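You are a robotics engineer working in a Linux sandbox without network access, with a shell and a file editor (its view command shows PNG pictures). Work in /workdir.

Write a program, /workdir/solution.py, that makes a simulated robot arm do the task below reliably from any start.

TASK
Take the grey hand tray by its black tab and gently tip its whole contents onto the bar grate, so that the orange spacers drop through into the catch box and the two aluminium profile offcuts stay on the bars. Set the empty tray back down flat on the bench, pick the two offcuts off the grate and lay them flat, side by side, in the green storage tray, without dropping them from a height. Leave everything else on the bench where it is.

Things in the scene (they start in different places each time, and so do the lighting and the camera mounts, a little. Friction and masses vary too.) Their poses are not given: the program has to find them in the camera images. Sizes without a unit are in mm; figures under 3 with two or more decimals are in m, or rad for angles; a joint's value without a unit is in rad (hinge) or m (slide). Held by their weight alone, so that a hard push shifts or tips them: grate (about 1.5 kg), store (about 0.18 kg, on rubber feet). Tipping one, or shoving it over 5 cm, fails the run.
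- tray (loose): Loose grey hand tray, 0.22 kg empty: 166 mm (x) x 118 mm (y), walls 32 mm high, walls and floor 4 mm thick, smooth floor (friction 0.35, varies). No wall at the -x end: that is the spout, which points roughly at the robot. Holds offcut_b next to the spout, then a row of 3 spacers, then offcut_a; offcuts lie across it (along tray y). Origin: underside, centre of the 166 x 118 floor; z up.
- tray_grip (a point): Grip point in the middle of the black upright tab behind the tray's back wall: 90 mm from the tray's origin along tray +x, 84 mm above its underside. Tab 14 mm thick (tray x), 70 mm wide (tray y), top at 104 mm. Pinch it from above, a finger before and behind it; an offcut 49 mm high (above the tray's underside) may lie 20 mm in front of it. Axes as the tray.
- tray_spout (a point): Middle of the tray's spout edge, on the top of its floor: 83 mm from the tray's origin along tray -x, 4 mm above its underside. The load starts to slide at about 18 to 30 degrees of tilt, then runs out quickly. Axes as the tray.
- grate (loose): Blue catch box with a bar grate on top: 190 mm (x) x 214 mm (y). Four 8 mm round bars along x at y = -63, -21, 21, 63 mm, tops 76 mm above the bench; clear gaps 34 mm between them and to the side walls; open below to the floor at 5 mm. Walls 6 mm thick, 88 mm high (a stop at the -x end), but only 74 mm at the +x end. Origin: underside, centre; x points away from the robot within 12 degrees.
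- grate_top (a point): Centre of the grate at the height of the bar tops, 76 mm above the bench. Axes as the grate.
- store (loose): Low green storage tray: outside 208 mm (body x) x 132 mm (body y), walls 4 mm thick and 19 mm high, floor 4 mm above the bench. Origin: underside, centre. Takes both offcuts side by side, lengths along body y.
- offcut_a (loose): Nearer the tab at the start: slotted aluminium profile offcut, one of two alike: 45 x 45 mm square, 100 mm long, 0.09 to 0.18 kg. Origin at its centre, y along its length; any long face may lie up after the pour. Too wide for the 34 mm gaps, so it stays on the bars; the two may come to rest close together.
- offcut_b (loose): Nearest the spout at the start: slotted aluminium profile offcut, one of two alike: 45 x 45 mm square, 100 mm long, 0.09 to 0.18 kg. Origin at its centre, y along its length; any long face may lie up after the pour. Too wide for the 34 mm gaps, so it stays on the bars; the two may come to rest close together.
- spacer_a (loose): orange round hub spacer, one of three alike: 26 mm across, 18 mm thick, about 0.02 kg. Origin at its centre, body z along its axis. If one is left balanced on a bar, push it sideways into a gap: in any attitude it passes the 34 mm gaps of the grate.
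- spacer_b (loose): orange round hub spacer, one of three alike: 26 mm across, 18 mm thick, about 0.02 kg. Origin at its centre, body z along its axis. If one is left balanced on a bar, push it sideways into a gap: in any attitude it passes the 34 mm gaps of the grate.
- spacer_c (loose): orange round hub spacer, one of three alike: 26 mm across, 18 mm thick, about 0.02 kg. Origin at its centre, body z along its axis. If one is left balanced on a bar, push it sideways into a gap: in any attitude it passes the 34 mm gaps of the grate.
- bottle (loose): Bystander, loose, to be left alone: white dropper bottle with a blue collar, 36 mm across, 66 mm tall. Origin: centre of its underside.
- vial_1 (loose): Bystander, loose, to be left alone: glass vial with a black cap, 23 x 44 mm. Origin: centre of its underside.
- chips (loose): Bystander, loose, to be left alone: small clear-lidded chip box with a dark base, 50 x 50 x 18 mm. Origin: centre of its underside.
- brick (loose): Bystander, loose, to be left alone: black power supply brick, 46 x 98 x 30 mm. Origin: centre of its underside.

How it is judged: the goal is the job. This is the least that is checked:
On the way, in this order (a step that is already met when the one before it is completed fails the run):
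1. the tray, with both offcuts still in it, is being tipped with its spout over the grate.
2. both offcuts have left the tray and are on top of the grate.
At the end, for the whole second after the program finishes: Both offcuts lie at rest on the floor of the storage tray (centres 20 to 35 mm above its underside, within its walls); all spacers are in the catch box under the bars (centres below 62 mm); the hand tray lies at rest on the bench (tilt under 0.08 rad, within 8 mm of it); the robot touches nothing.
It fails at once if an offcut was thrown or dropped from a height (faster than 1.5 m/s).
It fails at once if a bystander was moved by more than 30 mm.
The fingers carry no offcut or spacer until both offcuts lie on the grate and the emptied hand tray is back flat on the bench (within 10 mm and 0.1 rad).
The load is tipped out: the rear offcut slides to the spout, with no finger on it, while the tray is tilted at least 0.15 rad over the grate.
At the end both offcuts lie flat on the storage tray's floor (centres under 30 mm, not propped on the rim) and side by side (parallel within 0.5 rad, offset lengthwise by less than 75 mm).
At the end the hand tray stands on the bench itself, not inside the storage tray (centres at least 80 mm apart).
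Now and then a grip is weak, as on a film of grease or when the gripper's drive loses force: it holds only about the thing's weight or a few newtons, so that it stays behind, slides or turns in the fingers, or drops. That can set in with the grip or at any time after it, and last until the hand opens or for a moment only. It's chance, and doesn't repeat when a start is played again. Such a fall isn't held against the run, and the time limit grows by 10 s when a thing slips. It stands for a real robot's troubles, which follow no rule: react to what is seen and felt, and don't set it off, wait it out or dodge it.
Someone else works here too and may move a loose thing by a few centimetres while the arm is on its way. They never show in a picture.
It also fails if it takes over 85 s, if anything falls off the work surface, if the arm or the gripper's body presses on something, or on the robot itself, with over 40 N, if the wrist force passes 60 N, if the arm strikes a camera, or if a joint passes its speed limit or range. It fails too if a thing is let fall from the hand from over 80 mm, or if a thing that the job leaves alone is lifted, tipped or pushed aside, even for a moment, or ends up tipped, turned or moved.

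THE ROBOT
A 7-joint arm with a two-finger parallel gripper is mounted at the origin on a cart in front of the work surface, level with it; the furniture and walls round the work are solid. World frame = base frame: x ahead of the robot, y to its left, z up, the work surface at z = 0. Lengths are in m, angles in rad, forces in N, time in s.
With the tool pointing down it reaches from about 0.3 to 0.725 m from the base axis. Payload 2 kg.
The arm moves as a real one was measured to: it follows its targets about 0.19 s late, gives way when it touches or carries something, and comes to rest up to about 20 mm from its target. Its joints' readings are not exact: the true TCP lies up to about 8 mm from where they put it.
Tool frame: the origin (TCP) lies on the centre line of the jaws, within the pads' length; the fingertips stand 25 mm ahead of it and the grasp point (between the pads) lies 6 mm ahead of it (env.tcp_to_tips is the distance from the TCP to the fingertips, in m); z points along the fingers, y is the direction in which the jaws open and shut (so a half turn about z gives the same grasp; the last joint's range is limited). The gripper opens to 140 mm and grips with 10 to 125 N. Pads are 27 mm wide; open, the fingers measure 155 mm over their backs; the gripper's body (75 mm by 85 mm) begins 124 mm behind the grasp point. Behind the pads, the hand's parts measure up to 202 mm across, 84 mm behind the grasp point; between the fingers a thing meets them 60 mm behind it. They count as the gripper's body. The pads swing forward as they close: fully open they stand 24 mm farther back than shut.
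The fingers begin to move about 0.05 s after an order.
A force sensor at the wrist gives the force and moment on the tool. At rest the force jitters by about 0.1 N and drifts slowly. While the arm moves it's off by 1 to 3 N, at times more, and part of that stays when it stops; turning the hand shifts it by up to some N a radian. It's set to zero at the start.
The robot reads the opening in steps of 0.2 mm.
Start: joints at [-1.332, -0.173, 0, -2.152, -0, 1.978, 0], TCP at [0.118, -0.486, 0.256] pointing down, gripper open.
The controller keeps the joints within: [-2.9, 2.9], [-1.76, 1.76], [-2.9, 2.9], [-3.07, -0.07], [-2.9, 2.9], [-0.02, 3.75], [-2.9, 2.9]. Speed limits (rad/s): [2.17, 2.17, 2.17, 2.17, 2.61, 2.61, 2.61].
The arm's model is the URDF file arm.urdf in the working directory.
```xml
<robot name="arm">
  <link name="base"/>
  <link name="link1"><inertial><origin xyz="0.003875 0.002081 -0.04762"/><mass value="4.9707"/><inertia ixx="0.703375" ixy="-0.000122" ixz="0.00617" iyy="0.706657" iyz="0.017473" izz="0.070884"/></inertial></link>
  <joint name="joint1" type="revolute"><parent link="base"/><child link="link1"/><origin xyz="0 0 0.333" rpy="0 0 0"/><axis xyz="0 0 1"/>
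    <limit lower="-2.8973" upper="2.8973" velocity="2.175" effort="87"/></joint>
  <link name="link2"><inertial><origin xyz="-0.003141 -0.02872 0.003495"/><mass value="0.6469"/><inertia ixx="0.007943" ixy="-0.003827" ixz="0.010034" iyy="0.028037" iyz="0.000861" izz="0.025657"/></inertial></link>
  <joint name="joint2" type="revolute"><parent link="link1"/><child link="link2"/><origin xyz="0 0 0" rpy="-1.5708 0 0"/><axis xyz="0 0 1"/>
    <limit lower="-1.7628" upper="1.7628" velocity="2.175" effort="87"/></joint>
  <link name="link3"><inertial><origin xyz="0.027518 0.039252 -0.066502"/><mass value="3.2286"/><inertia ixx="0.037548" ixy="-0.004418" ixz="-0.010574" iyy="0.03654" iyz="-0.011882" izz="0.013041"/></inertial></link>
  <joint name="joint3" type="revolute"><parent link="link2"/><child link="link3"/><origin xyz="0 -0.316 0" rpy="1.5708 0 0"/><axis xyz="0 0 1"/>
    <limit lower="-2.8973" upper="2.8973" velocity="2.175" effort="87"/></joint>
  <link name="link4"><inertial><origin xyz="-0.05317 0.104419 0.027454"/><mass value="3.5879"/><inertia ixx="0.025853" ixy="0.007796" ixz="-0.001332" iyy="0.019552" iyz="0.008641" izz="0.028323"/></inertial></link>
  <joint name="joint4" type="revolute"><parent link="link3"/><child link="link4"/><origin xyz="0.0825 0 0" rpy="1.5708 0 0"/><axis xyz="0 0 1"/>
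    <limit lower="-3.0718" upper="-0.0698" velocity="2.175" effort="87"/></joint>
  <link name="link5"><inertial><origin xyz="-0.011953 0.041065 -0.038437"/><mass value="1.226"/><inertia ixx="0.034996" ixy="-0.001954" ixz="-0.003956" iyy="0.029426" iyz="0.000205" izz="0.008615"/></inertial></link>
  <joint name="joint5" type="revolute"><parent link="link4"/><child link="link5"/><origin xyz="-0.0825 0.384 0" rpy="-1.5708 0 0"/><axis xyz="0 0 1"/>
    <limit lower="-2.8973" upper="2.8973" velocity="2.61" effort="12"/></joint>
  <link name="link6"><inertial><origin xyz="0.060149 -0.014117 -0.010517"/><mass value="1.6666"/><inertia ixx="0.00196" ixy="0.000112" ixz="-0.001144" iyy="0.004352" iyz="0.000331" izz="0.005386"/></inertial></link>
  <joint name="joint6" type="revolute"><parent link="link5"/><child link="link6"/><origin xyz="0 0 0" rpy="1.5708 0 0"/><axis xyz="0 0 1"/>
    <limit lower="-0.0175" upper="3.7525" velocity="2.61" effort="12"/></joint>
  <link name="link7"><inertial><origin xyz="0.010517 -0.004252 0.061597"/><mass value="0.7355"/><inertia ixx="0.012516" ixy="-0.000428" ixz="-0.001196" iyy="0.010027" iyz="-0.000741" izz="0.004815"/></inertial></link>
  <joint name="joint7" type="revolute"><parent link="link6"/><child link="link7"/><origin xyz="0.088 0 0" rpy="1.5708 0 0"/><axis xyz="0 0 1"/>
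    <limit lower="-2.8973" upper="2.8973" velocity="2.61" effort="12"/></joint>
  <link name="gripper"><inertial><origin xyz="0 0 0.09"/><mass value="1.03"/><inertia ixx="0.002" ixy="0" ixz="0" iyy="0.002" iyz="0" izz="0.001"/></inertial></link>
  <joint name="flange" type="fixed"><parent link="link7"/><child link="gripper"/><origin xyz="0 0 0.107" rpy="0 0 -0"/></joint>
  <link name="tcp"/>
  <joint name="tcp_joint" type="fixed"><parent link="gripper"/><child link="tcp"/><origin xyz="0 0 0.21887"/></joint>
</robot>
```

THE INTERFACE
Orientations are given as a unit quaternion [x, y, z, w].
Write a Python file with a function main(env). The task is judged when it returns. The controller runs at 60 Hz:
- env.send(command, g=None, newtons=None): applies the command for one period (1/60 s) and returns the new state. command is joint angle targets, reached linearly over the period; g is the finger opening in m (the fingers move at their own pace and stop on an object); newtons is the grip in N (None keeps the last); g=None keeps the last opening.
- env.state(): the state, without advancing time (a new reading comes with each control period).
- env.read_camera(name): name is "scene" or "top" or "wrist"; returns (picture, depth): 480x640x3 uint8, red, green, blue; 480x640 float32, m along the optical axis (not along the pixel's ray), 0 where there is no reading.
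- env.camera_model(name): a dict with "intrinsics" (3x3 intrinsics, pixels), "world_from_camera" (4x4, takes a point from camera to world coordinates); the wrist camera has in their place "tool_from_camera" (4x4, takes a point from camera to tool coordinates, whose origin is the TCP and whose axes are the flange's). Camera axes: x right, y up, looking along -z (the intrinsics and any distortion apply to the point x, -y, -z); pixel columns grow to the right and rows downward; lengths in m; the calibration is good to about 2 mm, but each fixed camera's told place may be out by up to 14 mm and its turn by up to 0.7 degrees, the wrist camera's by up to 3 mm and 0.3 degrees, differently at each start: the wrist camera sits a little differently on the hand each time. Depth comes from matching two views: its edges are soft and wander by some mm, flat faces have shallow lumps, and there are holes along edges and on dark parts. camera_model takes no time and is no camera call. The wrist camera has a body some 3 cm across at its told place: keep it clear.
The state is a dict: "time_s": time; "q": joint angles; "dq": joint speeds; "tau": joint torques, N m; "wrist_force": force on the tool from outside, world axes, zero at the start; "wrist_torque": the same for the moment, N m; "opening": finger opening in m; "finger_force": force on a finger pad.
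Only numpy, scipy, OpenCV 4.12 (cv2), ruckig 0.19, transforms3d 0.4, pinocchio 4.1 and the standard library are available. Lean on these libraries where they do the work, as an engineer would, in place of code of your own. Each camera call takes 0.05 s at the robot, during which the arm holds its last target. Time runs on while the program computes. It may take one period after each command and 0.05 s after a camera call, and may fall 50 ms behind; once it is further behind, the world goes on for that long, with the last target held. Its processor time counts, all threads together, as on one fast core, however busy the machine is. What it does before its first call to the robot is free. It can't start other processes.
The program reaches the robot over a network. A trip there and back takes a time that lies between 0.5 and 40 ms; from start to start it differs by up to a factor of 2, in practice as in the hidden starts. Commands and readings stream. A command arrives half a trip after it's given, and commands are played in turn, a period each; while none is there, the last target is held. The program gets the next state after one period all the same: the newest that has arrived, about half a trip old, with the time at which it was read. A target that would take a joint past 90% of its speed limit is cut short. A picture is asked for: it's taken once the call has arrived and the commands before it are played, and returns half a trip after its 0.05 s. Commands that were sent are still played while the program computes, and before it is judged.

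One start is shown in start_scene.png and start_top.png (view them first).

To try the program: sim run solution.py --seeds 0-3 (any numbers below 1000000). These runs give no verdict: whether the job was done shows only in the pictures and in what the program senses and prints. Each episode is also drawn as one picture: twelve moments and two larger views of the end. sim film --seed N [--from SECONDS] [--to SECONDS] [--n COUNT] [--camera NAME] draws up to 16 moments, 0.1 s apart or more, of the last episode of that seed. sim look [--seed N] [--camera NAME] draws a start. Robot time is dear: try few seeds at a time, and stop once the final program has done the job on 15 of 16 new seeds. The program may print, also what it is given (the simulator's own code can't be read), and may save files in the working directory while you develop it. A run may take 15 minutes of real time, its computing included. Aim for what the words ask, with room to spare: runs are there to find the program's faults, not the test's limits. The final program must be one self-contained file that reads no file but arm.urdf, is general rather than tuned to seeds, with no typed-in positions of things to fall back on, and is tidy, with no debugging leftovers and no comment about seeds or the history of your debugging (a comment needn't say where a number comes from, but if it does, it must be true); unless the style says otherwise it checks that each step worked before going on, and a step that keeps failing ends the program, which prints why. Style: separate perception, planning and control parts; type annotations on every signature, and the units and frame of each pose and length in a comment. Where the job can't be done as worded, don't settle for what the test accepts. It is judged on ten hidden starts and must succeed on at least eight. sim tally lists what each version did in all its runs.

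View /workdir/start_scene.png

View /workdir/start_top.png

```bash
cd /workdir; ls -la; sim --help; sim run --help; sim film --help; sim look --help; nproc; python -V
```

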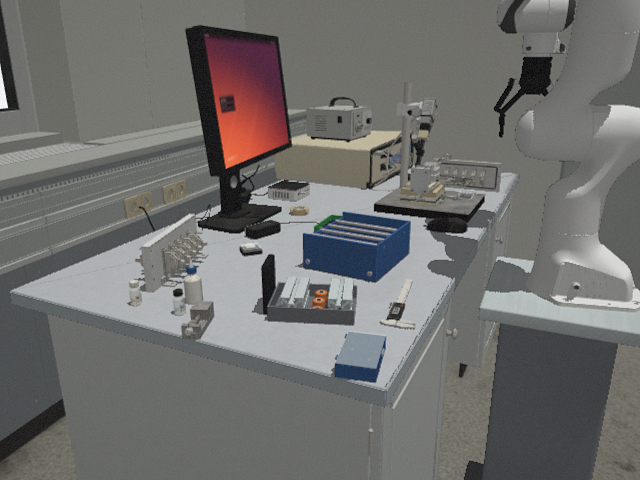

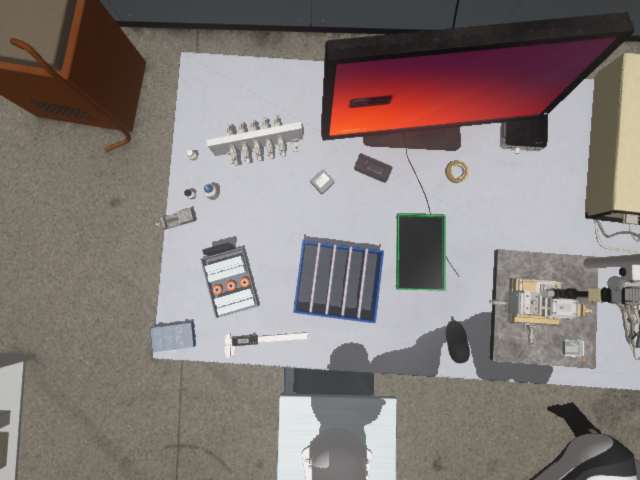

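```text
total 876
drwxr-xr-x  3 agent agent   4096 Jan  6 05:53 .
drwxr-xr-x 23 root  root    4096 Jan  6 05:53 ..
-rw-r--r--  1 agent agent   3564 Jan  1  1970 arm.urdf
drwxr-xr-x  2 agent agent   4096 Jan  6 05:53 pics
-rw-r--r--  1 agent agent 489932 Jan  1  1970 start_scene.png
-rw-r--r--  1 agent agent 388005 Jan  1  1970 start_top.png
usage: sim [-h] {run,look,film,tally} ...

positional arguments:
  {run,look,film,tally}

options:
  -h, --help            show this help message and exit
usage: sim run [-h] [--seeds SEEDS] [--film] program

positional arguments:
  program

options:
  -h, --help     show this help message and exit
  --seeds SEEDS
  --film
usage: sim film [-h] [--seed SEED] [--from START] [--to STOP] [--n N]
                [--camera CAMERA]

options:
  -h, --help       show this help message and exit
  --seed SEED
  --from START
  --to STOP
  --n N
  --camera CAMERA
usage: sim look [-h] [--seed SEED] [--camera CAMERA]

options:
  -h, --help       show this help message and exit
  --seed SEED
  --camera CAMERA
4
Python 3.13.15
```

```bash
cd /workdir; mkdir -p dev data; cat > dev/grab.py <<'E'
import numpy as np, pickle, time, os, glob
def main(env):
    d={}
    for n in ("scene","top","wrist"):
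        d[n]=(env.read_camera(n),env.camera_model(n))
    d['state']=env.state()
    k=len(glob.glob('/workdir/data/start_*.pkl'))
    print(d['state'], env.tcp_to_tips, [a for a in dir(env) if not a.startswith('_')])
    for n in ("scene","top","wrist"): print(n,d[n][1])
    pickle.dump(d,open('/workdir/data/start_%d.pkl'%int(time.time()*1000%1e9),'wb'))
E
time sim run dev/grab.py --seeds 0-1; ls pics data; cat arm.urdf | head -5
```

```text
seed 0: ran (1.51 s)
  peaks (forces smoothed over 0.04 s; joint_speed as a share of its limit): {'wrist_N': 0.07, 'joint_speed': 0.0}
  printed:
    {'time_s': 0.2, 'q': array([-1.33201715e+00, -1.69929506e-01,  1.69468379e-05, -2.15167561e+00,
            2.44627423e-05,  1.97831824e+00,  1.30008870e-05]), 'dq': array([-3.96711999e-04, -5.34169296e-04, -3.77570706e-04,  2.93687338e-04,
            5.72672367e-05,  4.12081577e-04,  6.69956257e-05]), 'tau': array([-2.51037142e-02, -2.60201648e+01, -2.01323313e-01,  2.42224478e+01,
            6.58906380e-01,  2.66244373e+00, -7.12711264e-03]), 'wrist_force': array([-0.13947846, -0.10250457, -0.15933714]), 'wrist_torque': array([-0.00567708, -0.00131122, -0.00293623]), 'finger_force': 0.0, 'opening': 0.140033} 0.025 ['IKError', 'camera_model', 'read_camera', 'send', 'state', 'tcp_to_tips']
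    scene {'intrinsics': array([[544.08462319,   0.        , 312.25446344],
           [  0.        , 544.08462319, 238.17476742],
           [  0.        ,   0.        ,   1.        ]]), 'world_from_camera': array([[-0.91569133,  0.10128992, -0.38890839,  0.03254421],
           [-0.40123475, -0.28533094,  0.87040044,  1.18489995],
           [-0.0228048 ,  0.9530617 ,  0.3019161 ,  0.45985235],
           [ 0.        ,  0.        ,  0.        ,  1.        ]])}
    top {'intrinsics': array([[506.79725503,   0.        , 315.5406276 ],
           [  0.        , 506.79725503, 235.58870311],
           [  0.        ,   0.        ,   1.        ]]), 'world_from_camera': array([[-3.00103114e-03,  9.98246144e-01, -5.91238522e-02,
             5.00464586e-01],
           [-9.99995126e-01, -2.94487429e-03,  1.03692686e-03,
             9.65050914e-02],
           [ 8.60995928e-04,  5.91266759e-02,  9.98250116e-01,
             1.39395063e+00],
           [ 0.00000000e+00,  0.00000000e+00,  0.00000000e+00,
             1.00000000e+00]])}
    wrist {'intrinsics': array([[346.06926059,   0.        , 316.77144832],
           [  0.        , 346.06926059, 235.68406295],
           [  0.        ,   0.        ,   1.        ]]), 'tool_from_camera': array([[ 7.62609178e-04, -9.72039192e-01, -2.34817436e-01,
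            -7.94641397e-02],
           [-9.99999654e-01, -8.19396215e-04,  1.44266629e-04,
             1.76503798e-02],
           [-3.32641336e-04,  2.34817245e-01, -9.72039480e-01,
            -2.00308154e-01],
           [ 0.00000000e+00,  0.00000000e+00,  0.00000000e+00,
             1.00000000e+00]])}
seed 1: ran (1.53 s)
  peaks (forces smoothed over 0.04 s; joint_speed as a share of its limit): {'wrist_N': 0.07, 'joint_speed': 0.0}
  printed:
    {'time_s': 0.225, 'q': array([-1.33200462e+00, -1.69940287e-01,  6.19039996e-06, -2.15168912e+00,
            5.51502117e-06,  1.97830755e+00,  5.50265199e-06]), 'dq': array([ 3.32592225e-05,  1.89162175e-04,  2.58447633e-04, -6.61289823e-04,
            1.81228186e-04,  1.25868275e-05, -5.00905895e-04]), 'tau': array([ 2.42951872e-03, -2.60328568e+01, -1.74493031e-01,  2.42100198e+01,
            6.48166013e-01,  2.63851064e+00,  1.37266887e-02]), 'wrist_force': array([-0.01431498, -0.12526162, -0.13137342]), 'wrist_torque': array([ 0.0076176 ,  0.01116854, -0.00558223]), 'finger_force': 0.0, 'opening': 0.140033} 0.025 ['IKError', 'camera_model', 'read_camera', 'send', 'state', 'tcp_to_tips']
    scene {'intrinsics': array([[544.08462319,   0.        , 312.25446344],
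           [  0.        , 544.08462319, 238.17476742],
           [  0.        ,   0.        ,   1.        ]]), 'world_from_camera': array([[-0.9005811 ,  0.12641892, -0.41589896,  0.05217624],
           [-0.43463359, -0.27702321,  0.85694328,  1.20562157],
           [-0.00687982,  0.95251058,  0.30442778,  0.4548598 ],
           [ 0.        ,  0.        ,  0.        ,  1.        ]])}
    top {'intrinsics': array([[506.79725503,   0.        , 315.5406276 ],
           [  0.        , 506.79725503, 235.58870311],
           [  0.        ,   0.        ,   1.        ]]), 'world_from_camera': array([[-1.90195975e-02,  9.99196797e-01, -3.52706206e-02,
             4.90346605e-01],
           [-9.99818940e-01, -1.89871392e-02,  1.25501345e-03,
             8.88343715e-02],
           [ 5.84317238e-04,  3.52881044e-02,  9.99377010e-01,
             1.38311492e+00],
           [ 0.00000000e+00,  0.00000000e+00,  0.00000000e+00,
             1.00000000e+00]])}
    wrist {'intrinsics': array([[346.06926059,   0.        , 316.77144832],
           [  0.        , 346.06926059, 235.68406295],
           [  0.        ,   0.        ,   1.        ]]), 'tool_from_camera': array([[ 7.62609178e-04, -9.72039192e-01, -2.34817436e-01,
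            -7.94637440e-02],
           [-9.99999654e-01, -8.19396215e-04,  1.44266629e-04,
             1.76460875e-02],
           [-3.32641336e-04,  2.34817245e-01, -9.72039480e-01,
            -2.00304981e-01],
           [ 0.00000000e+00,  0.00000000e+00,  0.00000000e+00,
             1.00000000e+00]])}
2 run
data:
start_214841069.pkl
start_214841148.pkl

pics:
<robot name="arm">
  <link name="base"/>
  <link name="link1"><inertial><origin xyz="0.003875 0.002081 -0.04762"/><mass value="4.9707"/><inertia ixx="0.703375" ixy="-0.000122" ixz="0.00617" iyy="0.706657" iyz="0.017473" izz="0.070884"/></inertial></link>
  <joint name="joint1" type="revolute"><parent link="base"/><child link="link1"/><origin xyz="0 0 0.333" rpy="0 0 0"/><axis xyz="0 0 1"/>
    <limit lower="-2.8973" upper="2.8973" velocity="2.175" effort="87"/></joint>

real	0m8.990s
user	0m0.026s
sys	0m0.007s
```

```bash
cd /workdir; for s in 1 2 3 4 5 6 7 8; do sim look --seed $s --camera top; done; ls -la pics; python -c "import matplotlib; print('mpl')"; python -c "import mujoco"
```

```text
picture: /workdir/pics/look_1.png
picture: /workdir/pics/look_2.png
picture: /workdir/pics/look_3.png
picture: /workdir/pics/look_4.png
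picture: /workdir/pics/look_5.png
picture: /workdir/pics/look_6.png
picture: /workdir/pics/look_7.png
picture: /workdir/pics/look_8.png
total 3120
drwxr-xr-x 2 agent agent   4096 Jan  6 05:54 .
drwxr-xr-x 5 agent agent   4096 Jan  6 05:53 ..
-rw-r--r-- 1 agent agent 402521 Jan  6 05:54 look_1.png
-rw-r--r-- 1 agent agent 403820 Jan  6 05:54 look_2.png
-rw-r--r-- 1 agent agent 399659 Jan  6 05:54 look_3.png
-rw-r--r-- 1 agent agent 393612 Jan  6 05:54 look_4.png
-rw-r--r-- 1 agent agent 397102 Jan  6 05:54 look_5.png
-rw-r--r-- 1 agent agent 382832 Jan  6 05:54 look_6.png
-rw-r--r-- 1 agent agent 392246 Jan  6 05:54 look_7.png
-rw-r--r-- 1 agent agent 398169 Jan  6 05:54 look_8.png
Traceback (most recent call last):
  File "<string>", line 1, in <module>
    import matplotlib; print('mpl')
    ^^^^^^^^^^^^^^^^^
ModuleNotFoundError: No module named 'matplotlib'
```

```bash
cd /workdir; python -c "
import cv2,numpy as np
im=[cv2.imread(f'pics/look_{s}.png')[20:420,100:600] for s in range(1,9)]
im.append(cv2.imread('start_top.png')[20:420,100:600])
cv2.imwrite('data/m.png',np.vstack([np.hstack(im[i*3:i*3+3]) for i in range(3)]))
"; python -c "import mujoco; print(mujoco.__version__)"; pip list 2>/dev/null
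```

View /workdir/data/m.png

```text
3.10.0
```

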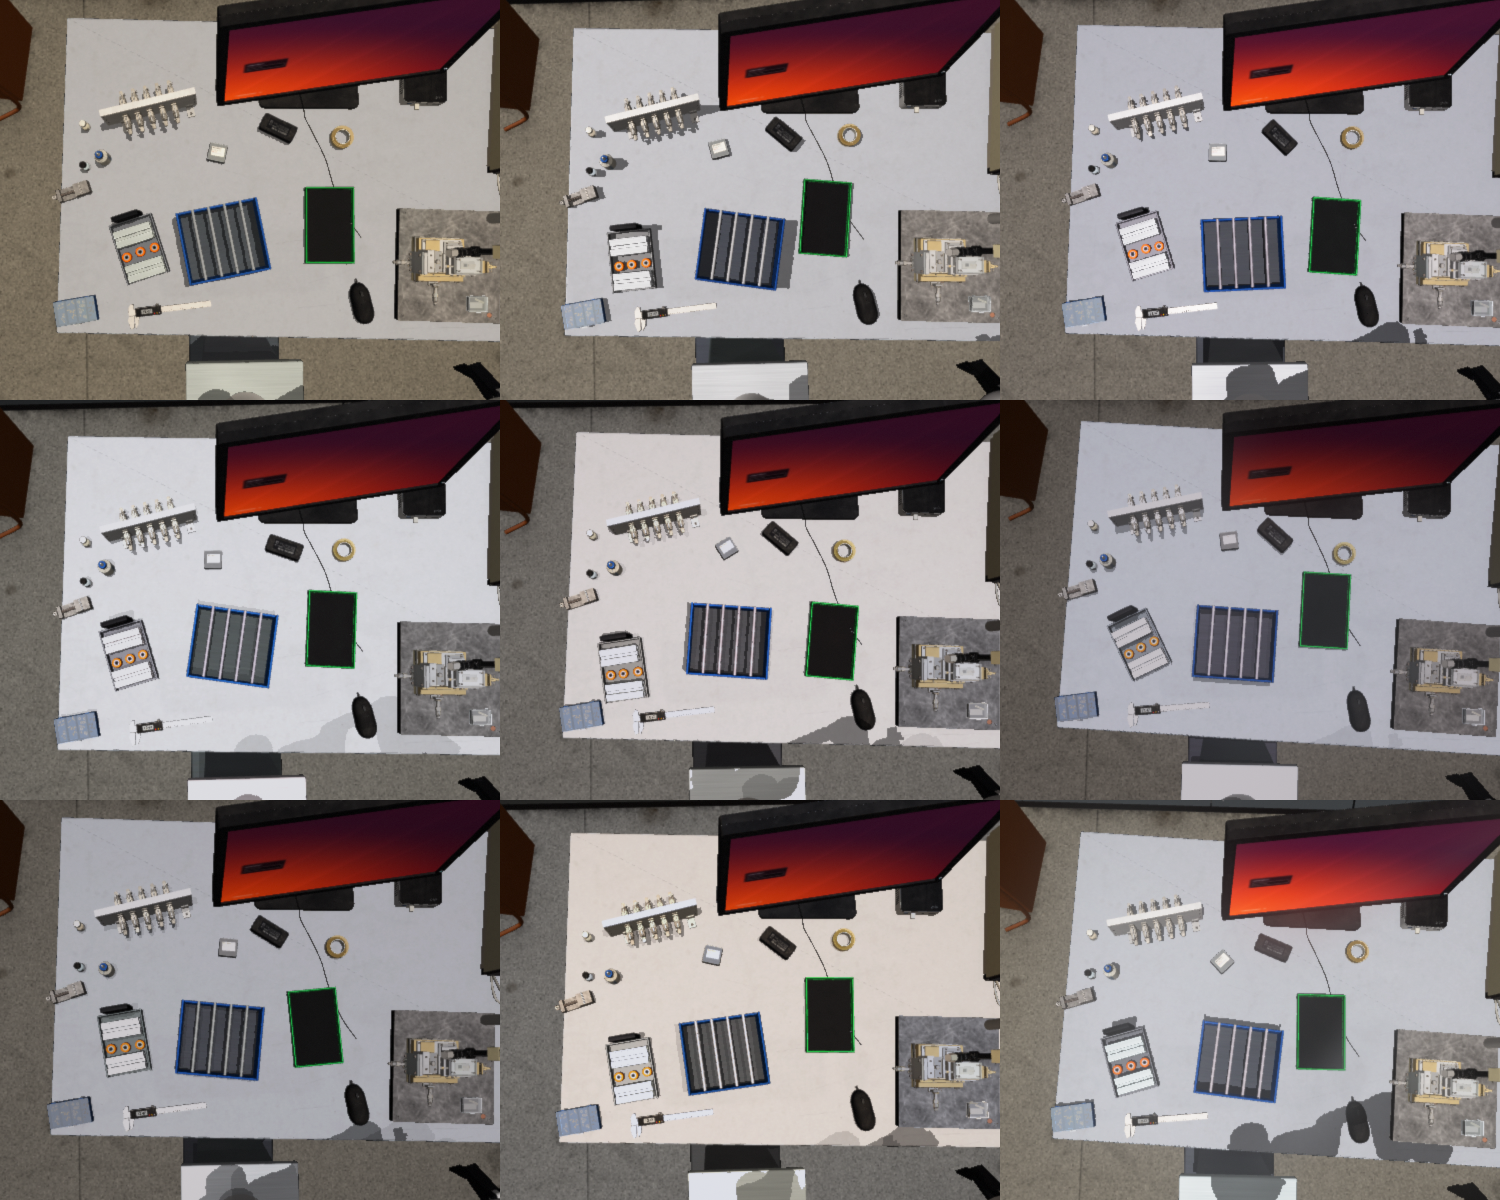

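```bash
cd /workdir; cat > dev/util.py <<'E'
import numpy as np, cv2, pickle, glob
def cloud(depth,K,T):
    v,u=np.mgrid[0:480,0:640]
    P=np.stack([(u-K[0,2])/K[0,0]*depth,-(v-K[1,2])/K[1,1]*depth,-depth],-1)
    return P@T[:3,:3].T+T[:3,3]
def cm(z,lo,hi,valid=None):
    c=cv2.applyColorMap(np.clip((z-lo)/(hi-lo)*255,0,255).astype(np.uint8),cv2.COLORMAP_TURBO)
    if valid is not None: c[~valid]=0
    return c
E
python -c "
import sys; sys.path.insert(0,'dev')
from util import *
d=pickle.load(open(sorted(glob.glob('data/start_*'))[0],'rb'))
(rgb,dep),m=d['top']
P=cloud(dep,m['intrinsics'],m['world_from_camera'])
a=cm(P[...,2],-0.02,0.12,dep>0)
up=lambda x:cv2.resize(x[130:380,140:500],None,fx=2.5,fy=2.5,interpolation=cv2.INTER_NEAREST)
b=cm(P[...,2],-0.02,0.7,dep>0)
(w,wd),_=d['wrist']
o=np.vstack([np.hstack([up(rgb[...,::-1]),up(a)]),cv2.copyMakeBorder(np.hstack([b,w[...,::-1]]),0,0,0,1800-1280,0)])
cv2.imwrite('data/m.png',o)
for n,(u,v) in dict(tray=(230,285),tab=(220,247),grate=(338,280),store=(420,250),mon1=(330,130),mon2=(330,60),mon3=(545,112),mon4=(600,30),manif=(255,133),micro=(560,296),m2=(600,296),m3=(630,296),cal=(260,340),bottle=(210,188),mouse=(457,340),box=(175,335),clamp=(178,217)).items(): print(n,P[v,u].round(3))
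(rgb,dep),m=d['scene']
P=cloud(dep,m['intrinsics'],m['world_from_camera'])
for n,(u,v) in dict(montl=(195,35),monbl=(215,170),monbr=(285,145),montr=(278,42),post=(408,90),p2=(428,105)).items(): print(n,P[v,u].round(3))
"
```

View /workdir/data/m.png

```text
tray [0.449 0.326 0.025]
tab [0.551 0.352 0.034]
grate [0.461 0.035 0.02 ]
store [ 0.542 -0.191  0.008]
mon1 [0.819 0.06  0.217]
mon2 [1.029 0.057 0.117]
mon3 [ 0.91  -0.521  0.057]
mon4 [ 0.91  -0.403  0.531]
manif [0.84  0.25  0.112]
micro [ 0.423 -0.512  0.129]
m2 [ 0.418 -0.652  0.056]
m3 [0.5   0.097 1.394]
cal [0.301 0.245 0.018]
bottle [0.707 0.374 0.061]
mouse [ 0.299 -0.285  0.015]
box [0.318 0.468 0.038]
clamp [0.634 0.47  0.016]
montl [0.847 0.023 0.537]
monbl [0.807 0.042 0.215]
monbr [ 0.874 -0.488  0.204]
montr [ 1.691 -2.07   0.608]
post [0.033 1.185 0.46 ]
p2 [0.033 1.185 0.46 ]
```

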